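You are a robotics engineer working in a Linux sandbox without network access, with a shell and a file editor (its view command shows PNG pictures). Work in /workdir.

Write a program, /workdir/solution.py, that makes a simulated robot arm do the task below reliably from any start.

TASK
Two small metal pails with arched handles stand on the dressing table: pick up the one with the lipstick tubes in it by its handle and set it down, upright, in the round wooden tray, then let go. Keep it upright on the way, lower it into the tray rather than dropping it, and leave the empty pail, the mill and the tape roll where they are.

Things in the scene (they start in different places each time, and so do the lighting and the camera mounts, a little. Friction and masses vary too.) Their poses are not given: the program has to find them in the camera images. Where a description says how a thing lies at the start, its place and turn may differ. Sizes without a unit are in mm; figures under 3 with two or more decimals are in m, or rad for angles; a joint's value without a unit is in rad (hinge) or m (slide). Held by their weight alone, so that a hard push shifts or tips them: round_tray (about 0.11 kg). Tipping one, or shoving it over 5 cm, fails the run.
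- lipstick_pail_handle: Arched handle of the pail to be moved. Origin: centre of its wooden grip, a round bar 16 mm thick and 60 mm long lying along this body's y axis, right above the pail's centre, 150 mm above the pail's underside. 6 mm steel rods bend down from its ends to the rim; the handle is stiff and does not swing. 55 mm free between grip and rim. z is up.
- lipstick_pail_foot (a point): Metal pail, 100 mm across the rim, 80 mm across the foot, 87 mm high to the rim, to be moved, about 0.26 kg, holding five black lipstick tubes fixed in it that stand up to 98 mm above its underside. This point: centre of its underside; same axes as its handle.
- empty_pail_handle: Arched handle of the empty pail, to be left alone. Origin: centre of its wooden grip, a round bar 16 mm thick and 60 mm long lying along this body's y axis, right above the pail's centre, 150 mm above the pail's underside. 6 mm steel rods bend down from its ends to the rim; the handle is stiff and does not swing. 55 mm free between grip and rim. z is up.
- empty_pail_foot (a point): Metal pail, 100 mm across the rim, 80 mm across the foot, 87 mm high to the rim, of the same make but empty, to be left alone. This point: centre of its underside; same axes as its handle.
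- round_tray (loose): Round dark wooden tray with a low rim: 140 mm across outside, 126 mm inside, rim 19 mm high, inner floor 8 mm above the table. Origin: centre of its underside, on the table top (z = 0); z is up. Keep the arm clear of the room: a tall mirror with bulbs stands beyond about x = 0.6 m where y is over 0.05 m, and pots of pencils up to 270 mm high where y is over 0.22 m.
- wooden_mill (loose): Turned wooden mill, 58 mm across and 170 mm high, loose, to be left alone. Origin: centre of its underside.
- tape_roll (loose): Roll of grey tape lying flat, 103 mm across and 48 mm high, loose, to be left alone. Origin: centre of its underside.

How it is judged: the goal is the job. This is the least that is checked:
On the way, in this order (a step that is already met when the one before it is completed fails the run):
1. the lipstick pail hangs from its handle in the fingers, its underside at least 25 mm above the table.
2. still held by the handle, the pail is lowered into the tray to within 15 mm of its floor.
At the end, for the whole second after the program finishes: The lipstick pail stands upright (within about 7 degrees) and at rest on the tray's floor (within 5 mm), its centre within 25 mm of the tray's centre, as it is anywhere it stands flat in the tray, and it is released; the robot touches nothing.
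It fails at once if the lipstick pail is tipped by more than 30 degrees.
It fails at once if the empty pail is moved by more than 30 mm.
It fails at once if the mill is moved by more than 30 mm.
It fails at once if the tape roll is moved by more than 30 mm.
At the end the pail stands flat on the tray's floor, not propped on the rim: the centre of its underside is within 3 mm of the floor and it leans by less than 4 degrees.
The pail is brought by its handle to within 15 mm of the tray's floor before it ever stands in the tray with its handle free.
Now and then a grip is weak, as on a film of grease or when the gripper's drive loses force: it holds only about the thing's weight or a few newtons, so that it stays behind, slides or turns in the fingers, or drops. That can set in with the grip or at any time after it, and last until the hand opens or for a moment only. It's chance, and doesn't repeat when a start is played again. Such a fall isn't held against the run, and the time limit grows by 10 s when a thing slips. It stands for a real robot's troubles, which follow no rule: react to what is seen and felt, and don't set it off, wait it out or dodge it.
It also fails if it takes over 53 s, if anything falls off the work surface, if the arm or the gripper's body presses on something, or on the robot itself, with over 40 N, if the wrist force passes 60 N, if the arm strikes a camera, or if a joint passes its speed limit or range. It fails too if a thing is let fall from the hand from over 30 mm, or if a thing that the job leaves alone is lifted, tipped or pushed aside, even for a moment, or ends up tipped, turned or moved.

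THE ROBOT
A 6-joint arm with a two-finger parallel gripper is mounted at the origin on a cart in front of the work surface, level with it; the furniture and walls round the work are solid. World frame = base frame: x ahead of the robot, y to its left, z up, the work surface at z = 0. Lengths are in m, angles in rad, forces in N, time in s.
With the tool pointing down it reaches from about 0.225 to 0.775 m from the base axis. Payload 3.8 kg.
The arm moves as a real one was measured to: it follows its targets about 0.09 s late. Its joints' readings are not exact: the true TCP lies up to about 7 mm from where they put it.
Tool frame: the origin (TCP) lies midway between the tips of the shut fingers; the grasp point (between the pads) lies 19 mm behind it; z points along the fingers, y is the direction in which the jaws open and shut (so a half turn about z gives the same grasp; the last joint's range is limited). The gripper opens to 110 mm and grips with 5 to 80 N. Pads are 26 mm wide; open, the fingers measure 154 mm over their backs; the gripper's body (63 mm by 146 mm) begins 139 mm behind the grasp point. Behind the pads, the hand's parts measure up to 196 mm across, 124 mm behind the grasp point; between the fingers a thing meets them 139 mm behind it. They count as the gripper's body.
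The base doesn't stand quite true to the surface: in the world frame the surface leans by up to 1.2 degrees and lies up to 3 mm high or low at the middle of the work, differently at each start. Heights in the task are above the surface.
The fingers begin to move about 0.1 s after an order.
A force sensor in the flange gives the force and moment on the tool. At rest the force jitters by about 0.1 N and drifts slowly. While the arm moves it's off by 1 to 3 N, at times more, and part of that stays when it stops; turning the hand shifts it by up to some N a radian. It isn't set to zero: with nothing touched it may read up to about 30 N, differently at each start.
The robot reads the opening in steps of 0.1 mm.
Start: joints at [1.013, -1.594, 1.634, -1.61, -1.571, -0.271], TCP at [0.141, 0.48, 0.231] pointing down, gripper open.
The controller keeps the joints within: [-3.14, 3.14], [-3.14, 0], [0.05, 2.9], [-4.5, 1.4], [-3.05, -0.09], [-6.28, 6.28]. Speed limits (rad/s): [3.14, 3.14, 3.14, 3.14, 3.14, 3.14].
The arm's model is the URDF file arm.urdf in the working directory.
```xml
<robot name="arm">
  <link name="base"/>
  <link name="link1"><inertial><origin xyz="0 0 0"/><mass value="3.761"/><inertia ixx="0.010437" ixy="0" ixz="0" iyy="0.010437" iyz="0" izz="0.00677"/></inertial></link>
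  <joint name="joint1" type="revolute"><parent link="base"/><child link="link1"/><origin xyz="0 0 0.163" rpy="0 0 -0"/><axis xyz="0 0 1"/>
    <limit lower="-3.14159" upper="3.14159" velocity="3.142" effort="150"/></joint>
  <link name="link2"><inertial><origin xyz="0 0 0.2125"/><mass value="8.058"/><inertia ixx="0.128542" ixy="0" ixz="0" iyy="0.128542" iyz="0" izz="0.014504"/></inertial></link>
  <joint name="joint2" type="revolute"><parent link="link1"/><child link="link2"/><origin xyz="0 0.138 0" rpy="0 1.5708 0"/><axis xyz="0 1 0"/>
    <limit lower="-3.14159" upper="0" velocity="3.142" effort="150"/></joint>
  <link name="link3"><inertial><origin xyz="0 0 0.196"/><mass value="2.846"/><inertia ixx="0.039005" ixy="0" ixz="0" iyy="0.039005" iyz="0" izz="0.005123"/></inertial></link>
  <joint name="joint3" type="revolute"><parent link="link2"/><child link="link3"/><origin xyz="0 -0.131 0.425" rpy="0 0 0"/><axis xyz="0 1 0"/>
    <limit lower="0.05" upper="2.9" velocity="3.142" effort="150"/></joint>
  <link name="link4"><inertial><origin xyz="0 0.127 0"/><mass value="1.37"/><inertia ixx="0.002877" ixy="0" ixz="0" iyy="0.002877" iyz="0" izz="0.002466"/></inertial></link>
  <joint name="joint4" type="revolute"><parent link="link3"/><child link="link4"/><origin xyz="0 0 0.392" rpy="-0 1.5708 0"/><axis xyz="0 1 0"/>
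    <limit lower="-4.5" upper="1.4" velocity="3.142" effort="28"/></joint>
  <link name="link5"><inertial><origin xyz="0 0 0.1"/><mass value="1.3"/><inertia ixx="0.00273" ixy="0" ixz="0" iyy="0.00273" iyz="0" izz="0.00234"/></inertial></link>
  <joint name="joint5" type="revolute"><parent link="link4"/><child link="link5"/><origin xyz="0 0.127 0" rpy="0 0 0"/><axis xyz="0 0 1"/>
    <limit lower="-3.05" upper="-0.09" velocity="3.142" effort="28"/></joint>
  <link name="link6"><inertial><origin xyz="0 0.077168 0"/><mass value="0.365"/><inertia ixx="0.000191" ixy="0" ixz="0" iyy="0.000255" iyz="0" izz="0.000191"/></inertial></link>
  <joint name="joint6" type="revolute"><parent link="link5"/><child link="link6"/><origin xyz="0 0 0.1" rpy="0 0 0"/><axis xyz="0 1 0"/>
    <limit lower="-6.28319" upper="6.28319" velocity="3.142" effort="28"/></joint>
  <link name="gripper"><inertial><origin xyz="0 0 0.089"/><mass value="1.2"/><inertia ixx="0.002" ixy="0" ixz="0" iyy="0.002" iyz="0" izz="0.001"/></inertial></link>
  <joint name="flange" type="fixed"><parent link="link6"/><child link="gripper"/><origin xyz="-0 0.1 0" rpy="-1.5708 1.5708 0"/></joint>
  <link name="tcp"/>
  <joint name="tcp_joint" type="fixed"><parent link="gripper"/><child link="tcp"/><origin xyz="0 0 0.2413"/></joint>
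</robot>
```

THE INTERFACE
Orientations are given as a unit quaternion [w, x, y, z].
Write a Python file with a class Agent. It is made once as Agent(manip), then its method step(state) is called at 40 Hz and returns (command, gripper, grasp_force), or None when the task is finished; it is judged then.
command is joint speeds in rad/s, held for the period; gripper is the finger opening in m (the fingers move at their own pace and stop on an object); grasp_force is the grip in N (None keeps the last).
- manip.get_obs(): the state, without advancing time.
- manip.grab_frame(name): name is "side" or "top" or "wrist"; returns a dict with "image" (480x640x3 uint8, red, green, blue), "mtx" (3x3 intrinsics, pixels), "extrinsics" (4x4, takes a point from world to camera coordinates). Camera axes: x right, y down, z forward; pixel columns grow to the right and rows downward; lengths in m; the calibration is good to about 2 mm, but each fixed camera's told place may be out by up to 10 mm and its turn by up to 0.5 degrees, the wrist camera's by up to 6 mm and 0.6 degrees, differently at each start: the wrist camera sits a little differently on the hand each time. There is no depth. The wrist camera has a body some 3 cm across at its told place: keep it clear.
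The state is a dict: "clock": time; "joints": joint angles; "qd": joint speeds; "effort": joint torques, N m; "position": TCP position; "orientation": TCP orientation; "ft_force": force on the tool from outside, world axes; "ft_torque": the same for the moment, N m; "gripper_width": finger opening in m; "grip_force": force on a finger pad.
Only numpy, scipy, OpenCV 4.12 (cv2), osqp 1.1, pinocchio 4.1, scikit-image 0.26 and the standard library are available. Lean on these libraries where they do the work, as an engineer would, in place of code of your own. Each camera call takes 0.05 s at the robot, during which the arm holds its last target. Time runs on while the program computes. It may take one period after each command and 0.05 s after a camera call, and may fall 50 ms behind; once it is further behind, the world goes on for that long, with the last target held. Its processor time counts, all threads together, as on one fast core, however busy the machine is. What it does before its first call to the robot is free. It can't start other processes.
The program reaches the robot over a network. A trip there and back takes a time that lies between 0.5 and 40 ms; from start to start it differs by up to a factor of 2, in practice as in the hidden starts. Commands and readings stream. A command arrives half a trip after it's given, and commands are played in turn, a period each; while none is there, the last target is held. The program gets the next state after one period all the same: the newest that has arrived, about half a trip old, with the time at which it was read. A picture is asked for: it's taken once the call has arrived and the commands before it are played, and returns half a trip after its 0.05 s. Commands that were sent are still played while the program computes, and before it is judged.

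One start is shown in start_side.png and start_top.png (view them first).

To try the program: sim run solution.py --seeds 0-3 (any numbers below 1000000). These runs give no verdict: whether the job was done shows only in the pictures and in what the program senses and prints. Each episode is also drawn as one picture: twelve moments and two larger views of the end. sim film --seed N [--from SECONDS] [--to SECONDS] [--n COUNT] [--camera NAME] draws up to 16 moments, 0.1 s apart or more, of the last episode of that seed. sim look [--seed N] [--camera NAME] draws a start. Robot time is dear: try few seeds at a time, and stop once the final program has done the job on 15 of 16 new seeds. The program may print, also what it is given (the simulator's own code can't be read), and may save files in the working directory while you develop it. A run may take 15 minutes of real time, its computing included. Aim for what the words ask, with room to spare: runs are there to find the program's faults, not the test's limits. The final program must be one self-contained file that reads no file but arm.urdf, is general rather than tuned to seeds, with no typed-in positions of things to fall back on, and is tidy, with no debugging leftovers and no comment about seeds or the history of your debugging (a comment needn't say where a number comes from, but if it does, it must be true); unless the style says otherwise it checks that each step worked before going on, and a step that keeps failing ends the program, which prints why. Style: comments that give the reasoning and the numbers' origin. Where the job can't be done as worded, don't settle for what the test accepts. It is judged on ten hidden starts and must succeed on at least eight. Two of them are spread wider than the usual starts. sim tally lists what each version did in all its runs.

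View /workdir/start_side.png

View /workdir/start_top.png

```bash
cd /workdir; ls -la; sim --help; sim run --help; sim look --help; sim film --help; nproc; python -V
```

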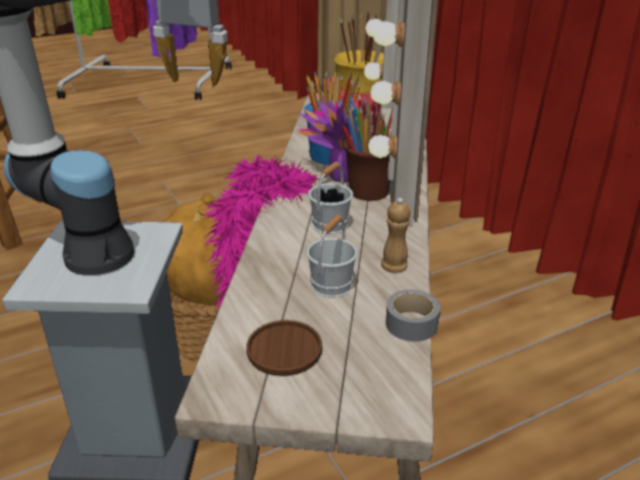

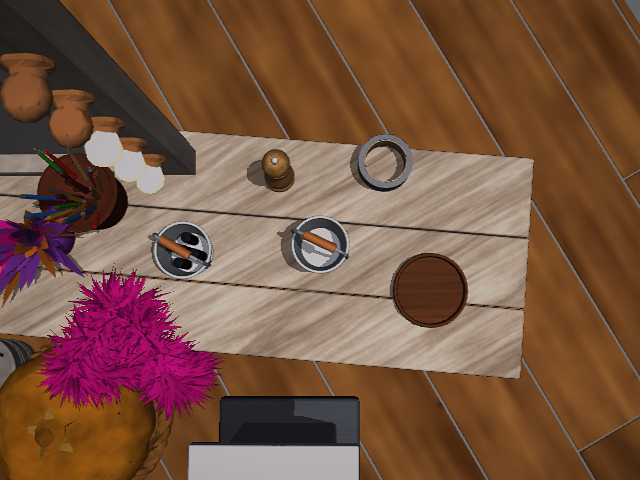

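```text
total 776
drwxr-xr-x  3 agent agent   4096 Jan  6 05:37 .
drwxr-xr-x 23 root  root    4096 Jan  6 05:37 ..
-rw-r--r--  1 agent agent   2853 Jan  1  1970 arm.urdf
drwxr-xr-x  2 agent agent   4096 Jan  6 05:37 pics
-rw-r--r--  1 agent agent 345833 Jan  1  1970 start_side.png
-rw-r--r--  1 agent agent 427488 Jan  1  1970 start_top.png
usage: sim [-h] {run,look,film,tally} ...

positional arguments:
  {run,look,film,tally}

options:
  -h, --help            show this help message and exit
usage: sim run [-h] [--seeds SEEDS] [--film] program

positional arguments:
  program

options:
  -h, --help     show this help message and exit
  --seeds SEEDS
  --film
usage: sim look [-h] [--seed SEED] [--camera CAMERA]

options:
  -h, --help       show this help message and exit
  --seed SEED
  --camera CAMERA
usage: sim film [-h] [--seed SEED] [--from START] [--to STOP] [--n N]
                [--camera CAMERA]

options:
  -h, --help       show this help message and exit
  --seed SEED
  --from START
  --to STOP
  --n N
  --camera CAMERA
4
Python 3.13.15
```

```bash
cd /workdir; ls pics; for s in 1 2 3 4 5 6 7 8; do sim look --seed $s --camera top; done; sim look --seed 1 --camera wrist; sim look --seed 1; ls pics; sim tally
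```

```text
picture: /workdir/pics/look_1.png
picture: /workdir/pics/look_2.png
picture: /workdir/pics/look_3.png
picture: /workdir/pics/look_4.png
picture: /workdir/pics/look_5.png
picture: /workdir/pics/look_6.png
picture: /workdir/pics/look_7.png
picture: /workdir/pics/look_8.png
picture: /workdir/pics/look_9.png
picture: /workdir/pics/look_10.png
look_1.png
look_10.png
look_2.png
look_3.png
look_4.png
look_5.png
look_6.png
look_7.png
look_8.png
look_9.png
no runs yet
```

```bash
cd /workdir; python -c "
import cv2,numpy as np
I=[cv2.imread(f'pics/look_{i}.png') for i in range(1,11)]
print([i.shape for i in I])
cv2.imwrite('m.png',np.vstack([np.hstack(I[0:3]),np.hstack(I[3:6]),np.hstack(I[6:9])]))
"
```

View /workdir/m.png

```text
[(480, 640, 3), (480, 640, 3), (480, 640, 3), (480, 640, 3), (480, 640, 3), (480, 640, 3), (480, 640, 3), (480, 640, 3), (480, 640, 3), (480, 640, 3)]
```

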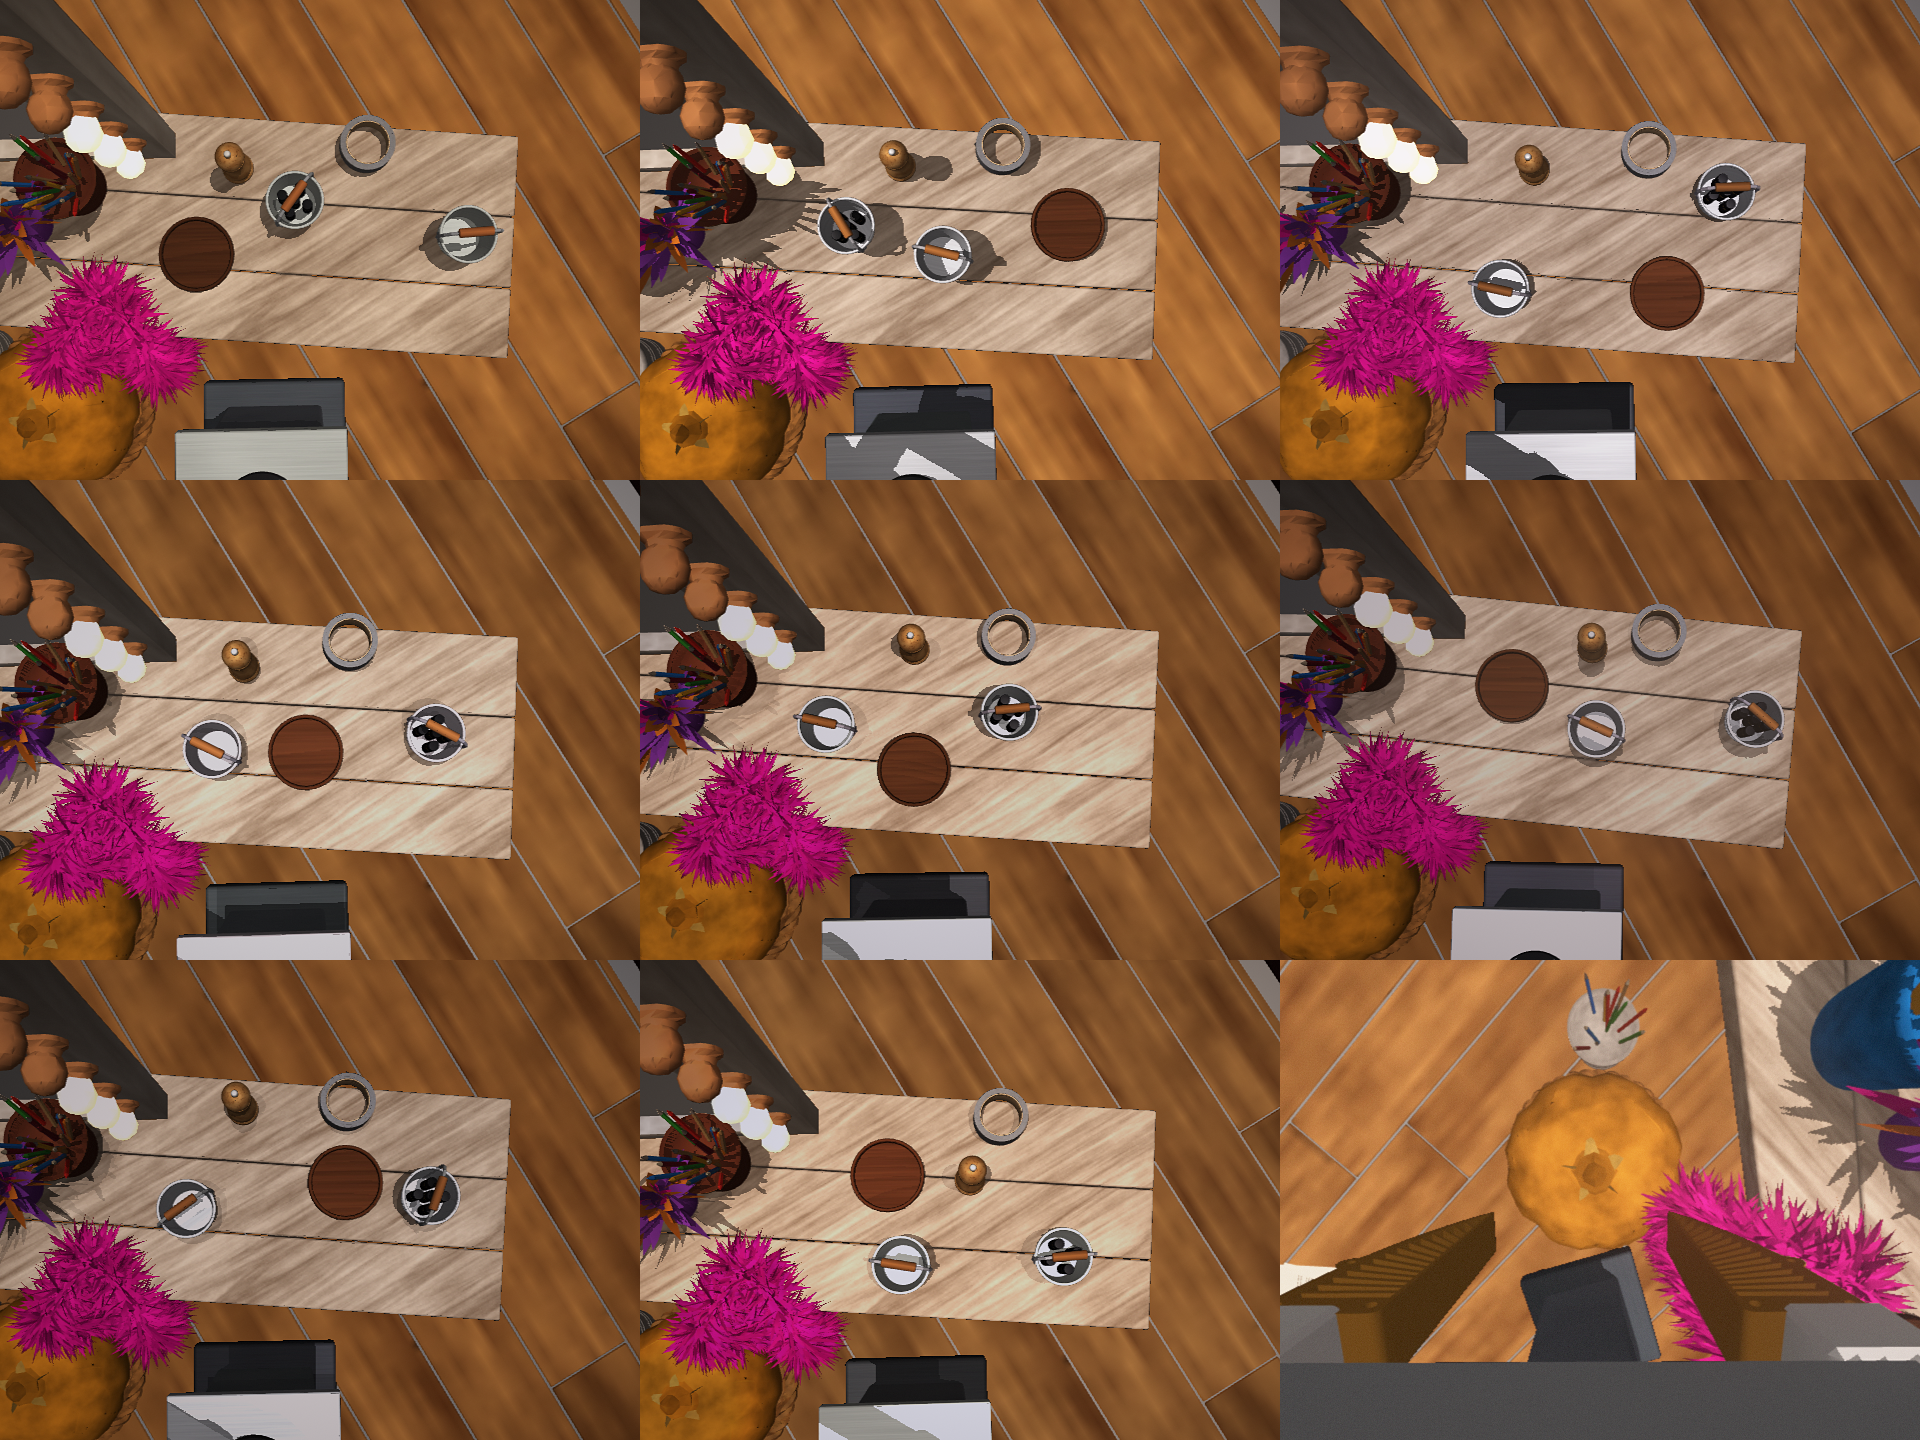

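```bash
cd /workdir; mkdir -p d; cat > probe.py <<'E'
import pickle,time,numpy as np
class Agent:
    def __init__(s,m): s.m=m
    def step(s,st):
        F={n:s.m.grab_frame(n) for n in('top','side','wrist')}
        pickle.dump((st,F),open(f'/workdir/d/p_{time.time_ns()}.pkl','wb'))
        np.set_printoptions(precision=4,suppress=True)
        print(st)
        for n,f in F.items(): print(n,f['mtx'],np.linalg.inv(f['extrinsics']),sep='\n')
        return None
E
sim run probe.py --seeds 0-1; ls d
```

```text
seed 0: ran (1.5 s)
  peaks (forces smoothed over 0.04 s; joint_speed as a share of its limit): {'wrist_N': 0.03, 'joint_speed': 0.0}
  printed:
    {'clock': 0.0, 'joints': array([ 1.0127, -1.5943,  1.6338, -1.6103, -1.5708, -0.2713]), 'qd': array([ 0.0003, -0.0002, -0.0006, -0.0009, -0.0007,  0.0002]), 'effort': array([  0.0088, -23.6268, -24.5653,  -2.8254,  -0.0136,   0.0048]), 'position': array([0.1414, 0.4796, 0.2311]), 'orientation': array([-0.    , -0.5988,  0.8009, -0.    ]), 'ft_force': array([ 2.8583,  4.9953, -8.3354]), 'ft_torque': array([ 0.2108, -0.03  ,  0.0559]), 'grip_force': 0.0, 'gripper_width': 0.11050499999999999}
    top
    [[757.0064   0.     315.2895]
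     [  0.     757.0064 235.4918]
     [  0.       0.       1.    ]]
    [[-0.0002 -0.9971  0.0764  0.4329]
     [-1.      0.0009  0.0097 -0.0964]
     [-0.0098 -0.0764 -0.997   1.4266]
     [ 0.      0.      0.      1.    ]]
    side
    [[660.9175   0.     327.4103]
     [  0.     660.9175 239.8411]
     [  0.       0.       1.    ]]
    [[ 0.9997 -0.0149 -0.0193  0.5355]
     [ 0.0084 -0.5344  0.8452 -1.2128]
     [-0.0229 -0.8451 -0.5342  0.8134]
     [ 0.      0.      0.      1.    ]]
    wrist
    [[357.065    0.     318.8332]
     [  0.     357.065  234.4191]
     [  0.       0.       1.    ]]
    [[ 0.959  -0.2775 -0.058   0.1661]
     [-0.2835 -0.9395 -0.1925  0.5404]
     [-0.0011  0.201  -0.9796  0.4536]
     [ 0.      0.      0.      1.    ]]
seed 1: ran (1.5 s)
  peaks (forces smoothed over 0.04 s; joint_speed as a share of its limit): {'wrist_N': 0.03, 'joint_speed': 0.0}
  printed:
    {'clock': 0.0, 'joints': array([ 1.0127, -1.5943,  1.6338, -1.6103, -1.5708, -0.2713]), 'qd': array([-0.0003,  0.0001, -0.0004, -0.0005,  0.001 ,  0.0007]), 'effort': array([ -0.4752, -22.8248, -24.6194,  -2.8725,  -0.0197,   0.011 ]), 'position': array([0.1414, 0.4796, 0.2311]), 'orientation': array([ 0.    , -0.5988,  0.8009, -0.    ]), 'ft_force': array([ 0.6062, -5.1175, -2.159 ]), 'ft_torque': array([ 0.018 , -0.0128,  0.0601]), 'grip_force': 0.0, 'gripper_width': 0.11050499999999999}
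    top
    [[757.0064   0.     315.2895]
     [  0.     757.0064 235.4918]
     [  0.       0.       1.    ]]
    [[-0.0191 -0.9992  0.036   0.4507]
     [-0.9998  0.0189 -0.0051 -0.0882]
     [ 0.0044 -0.0361 -0.9993  1.4174]
     [ 0.      0.      0.      1.    ]]
    side
    [[660.9175   0.     327.4103]
     [  0.     660.9175 239.8411]
     [  0.       0.       1.    ]]
    [[ 0.9992 -0.0074 -0.0383  0.567 ]
     [ 0.0272 -0.5727  0.8193 -1.1982]
     [-0.028  -0.8197 -0.5721  0.8471]
     [ 0.      0.      0.      1.    ]]
    wrist
    [[357.065    0.     318.8332]
     [  0.     357.065  234.4191]
     [  0.       0.       1.    ]]
    [[ 0.959  -0.2775 -0.058   0.1661]
     [-0.2835 -0.9395 -0.1925  0.5404]
     [-0.0011  0.201  -0.9796  0.4536]
     [ 0.      0.      0.      1.    ]]
2 run
p_1799213905442061795.pkl
p_1799213906023728231.pkl
```

```bash
cd /workdir; python -c "
import cv2,numpy as np,pickle,glob
from scipy.spatial.transform import Rotation as R
np.set_printoptions(precision=4,suppress=True)
r=[]
for p in sorted(glob.glob('d/p_*')):
    st,F=pickle.load(open(p,'rb'))
    r.append(np.hstack([F[n]['image'][...,::-1] for n in F]))
    T=np.eye(4);T[:3,:3]=R.from_quat(st['orientation'],scalar_first=True).as_matrix();T[:3,3]=st['position']
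    print(T,np.linalg.inv(T)@np.linalg.inv(F['wrist']['extrinsics']))
cv2.imwrite('m.png',np.vstack(r))
"
```

View /workdir/m.png

```text
[[-0.2829 -0.9592  0.      0.1414]
 [-0.9592  0.2829  0.      0.4796]
 [-0.     -0.     -1.      0.2311]
 [ 0.      0.      0.      1.    ]] [[ 0.0006  0.9796  0.201  -0.0653]
 [-1.      0.0004  0.0012 -0.0064]
 [ 0.0011 -0.201   0.9796 -0.2225]
 [ 0.      0.      0.      1.    ]]
[[-0.2829 -0.9592 -0.      0.1414]
 [-0.9592  0.2829 -0.      0.4796]
 [ 0.     -0.     -1.      0.2311]
 [ 0.      0.      0.      1.    ]] [[ 0.0006  0.9796  0.201  -0.0653]
 [-1.      0.0004  0.0012 -0.0064]
 [ 0.0011 -0.201   0.9796 -0.2225]
 [ 0.      0.      0.      1.    ]]
```

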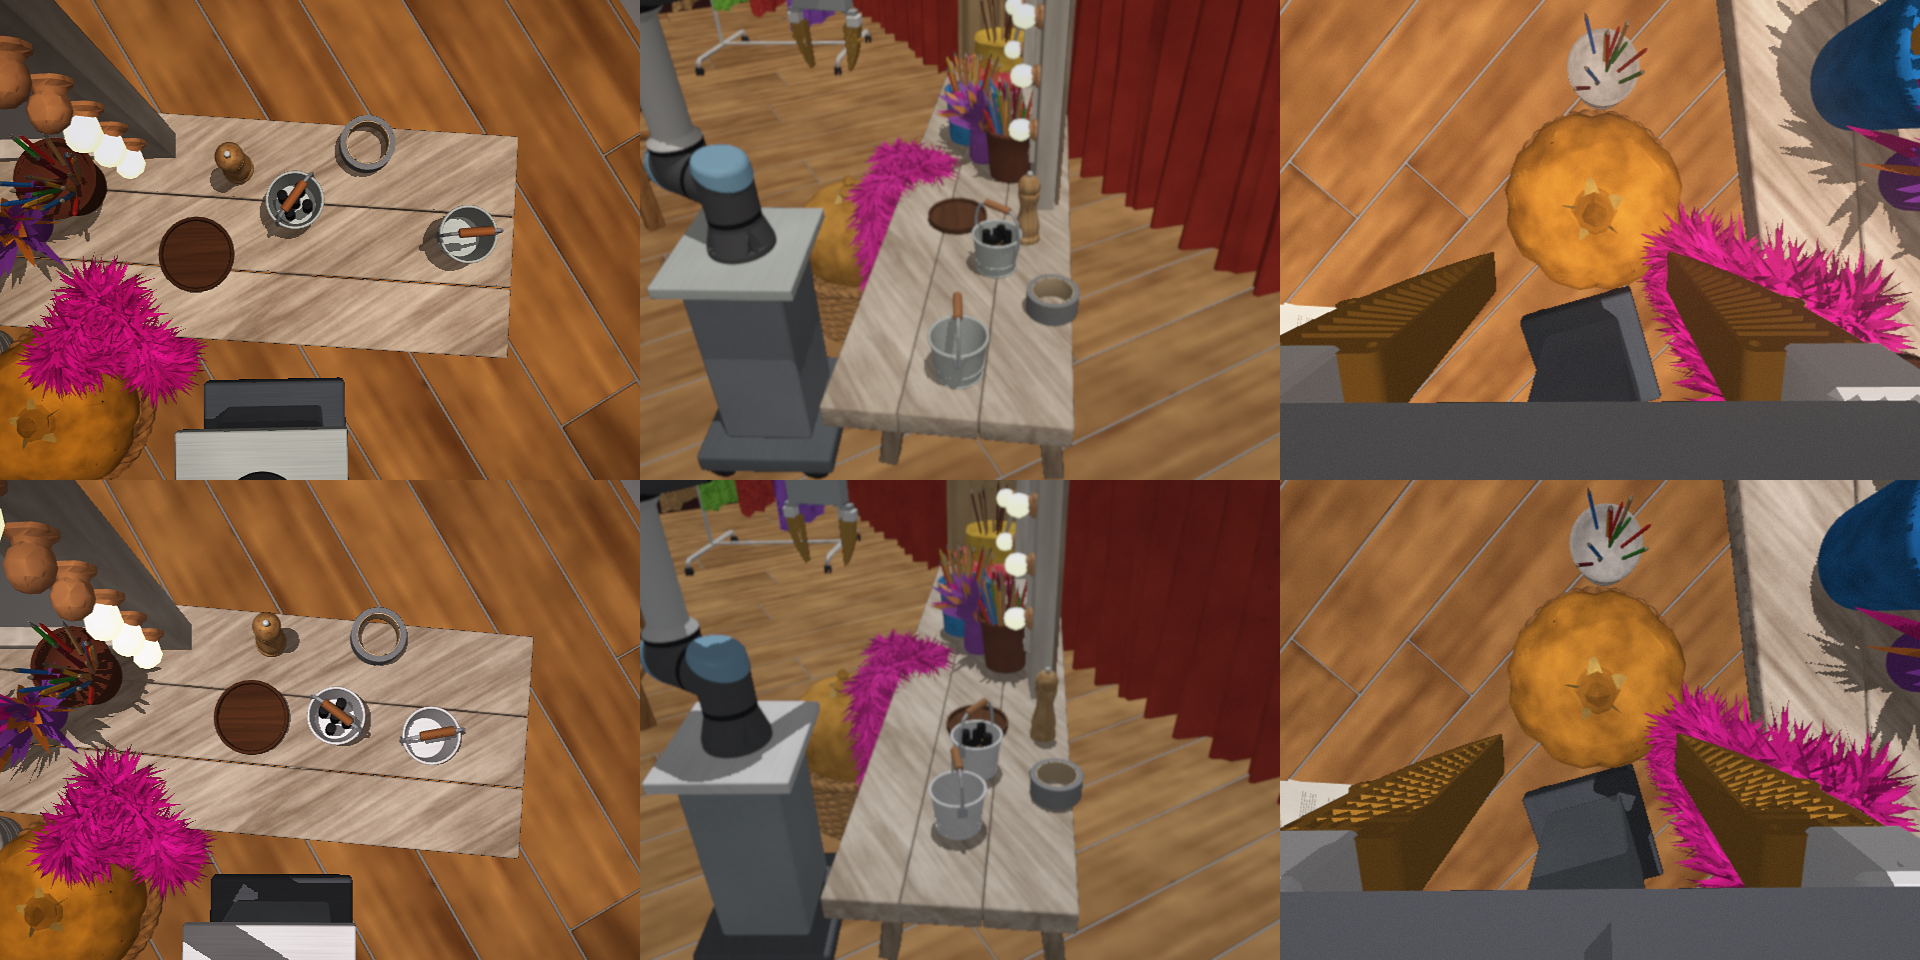

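```bash
cd /workdir; mkdir -p tops; for s in $(seq 10 49); do p=$(sim look --seed $s --camera top | awk '{print $2}'); cp $p tops/$s.png; done; python -c "
import cv2,numpy as np
I=[cv2.imread(f'tops/{i}.png')[90:400,0:560] for i in range(10,50)]
I=[cv2.resize(i,None,fx=.7,fy=.7,interpolation=cv2.INTER_AREA) for i in I]
cv2.imwrite('m.png',np.vstack([np.hstack(I[i:i+5]) for i in range(0,40,5)]))
"
```

View /workdir/m.png

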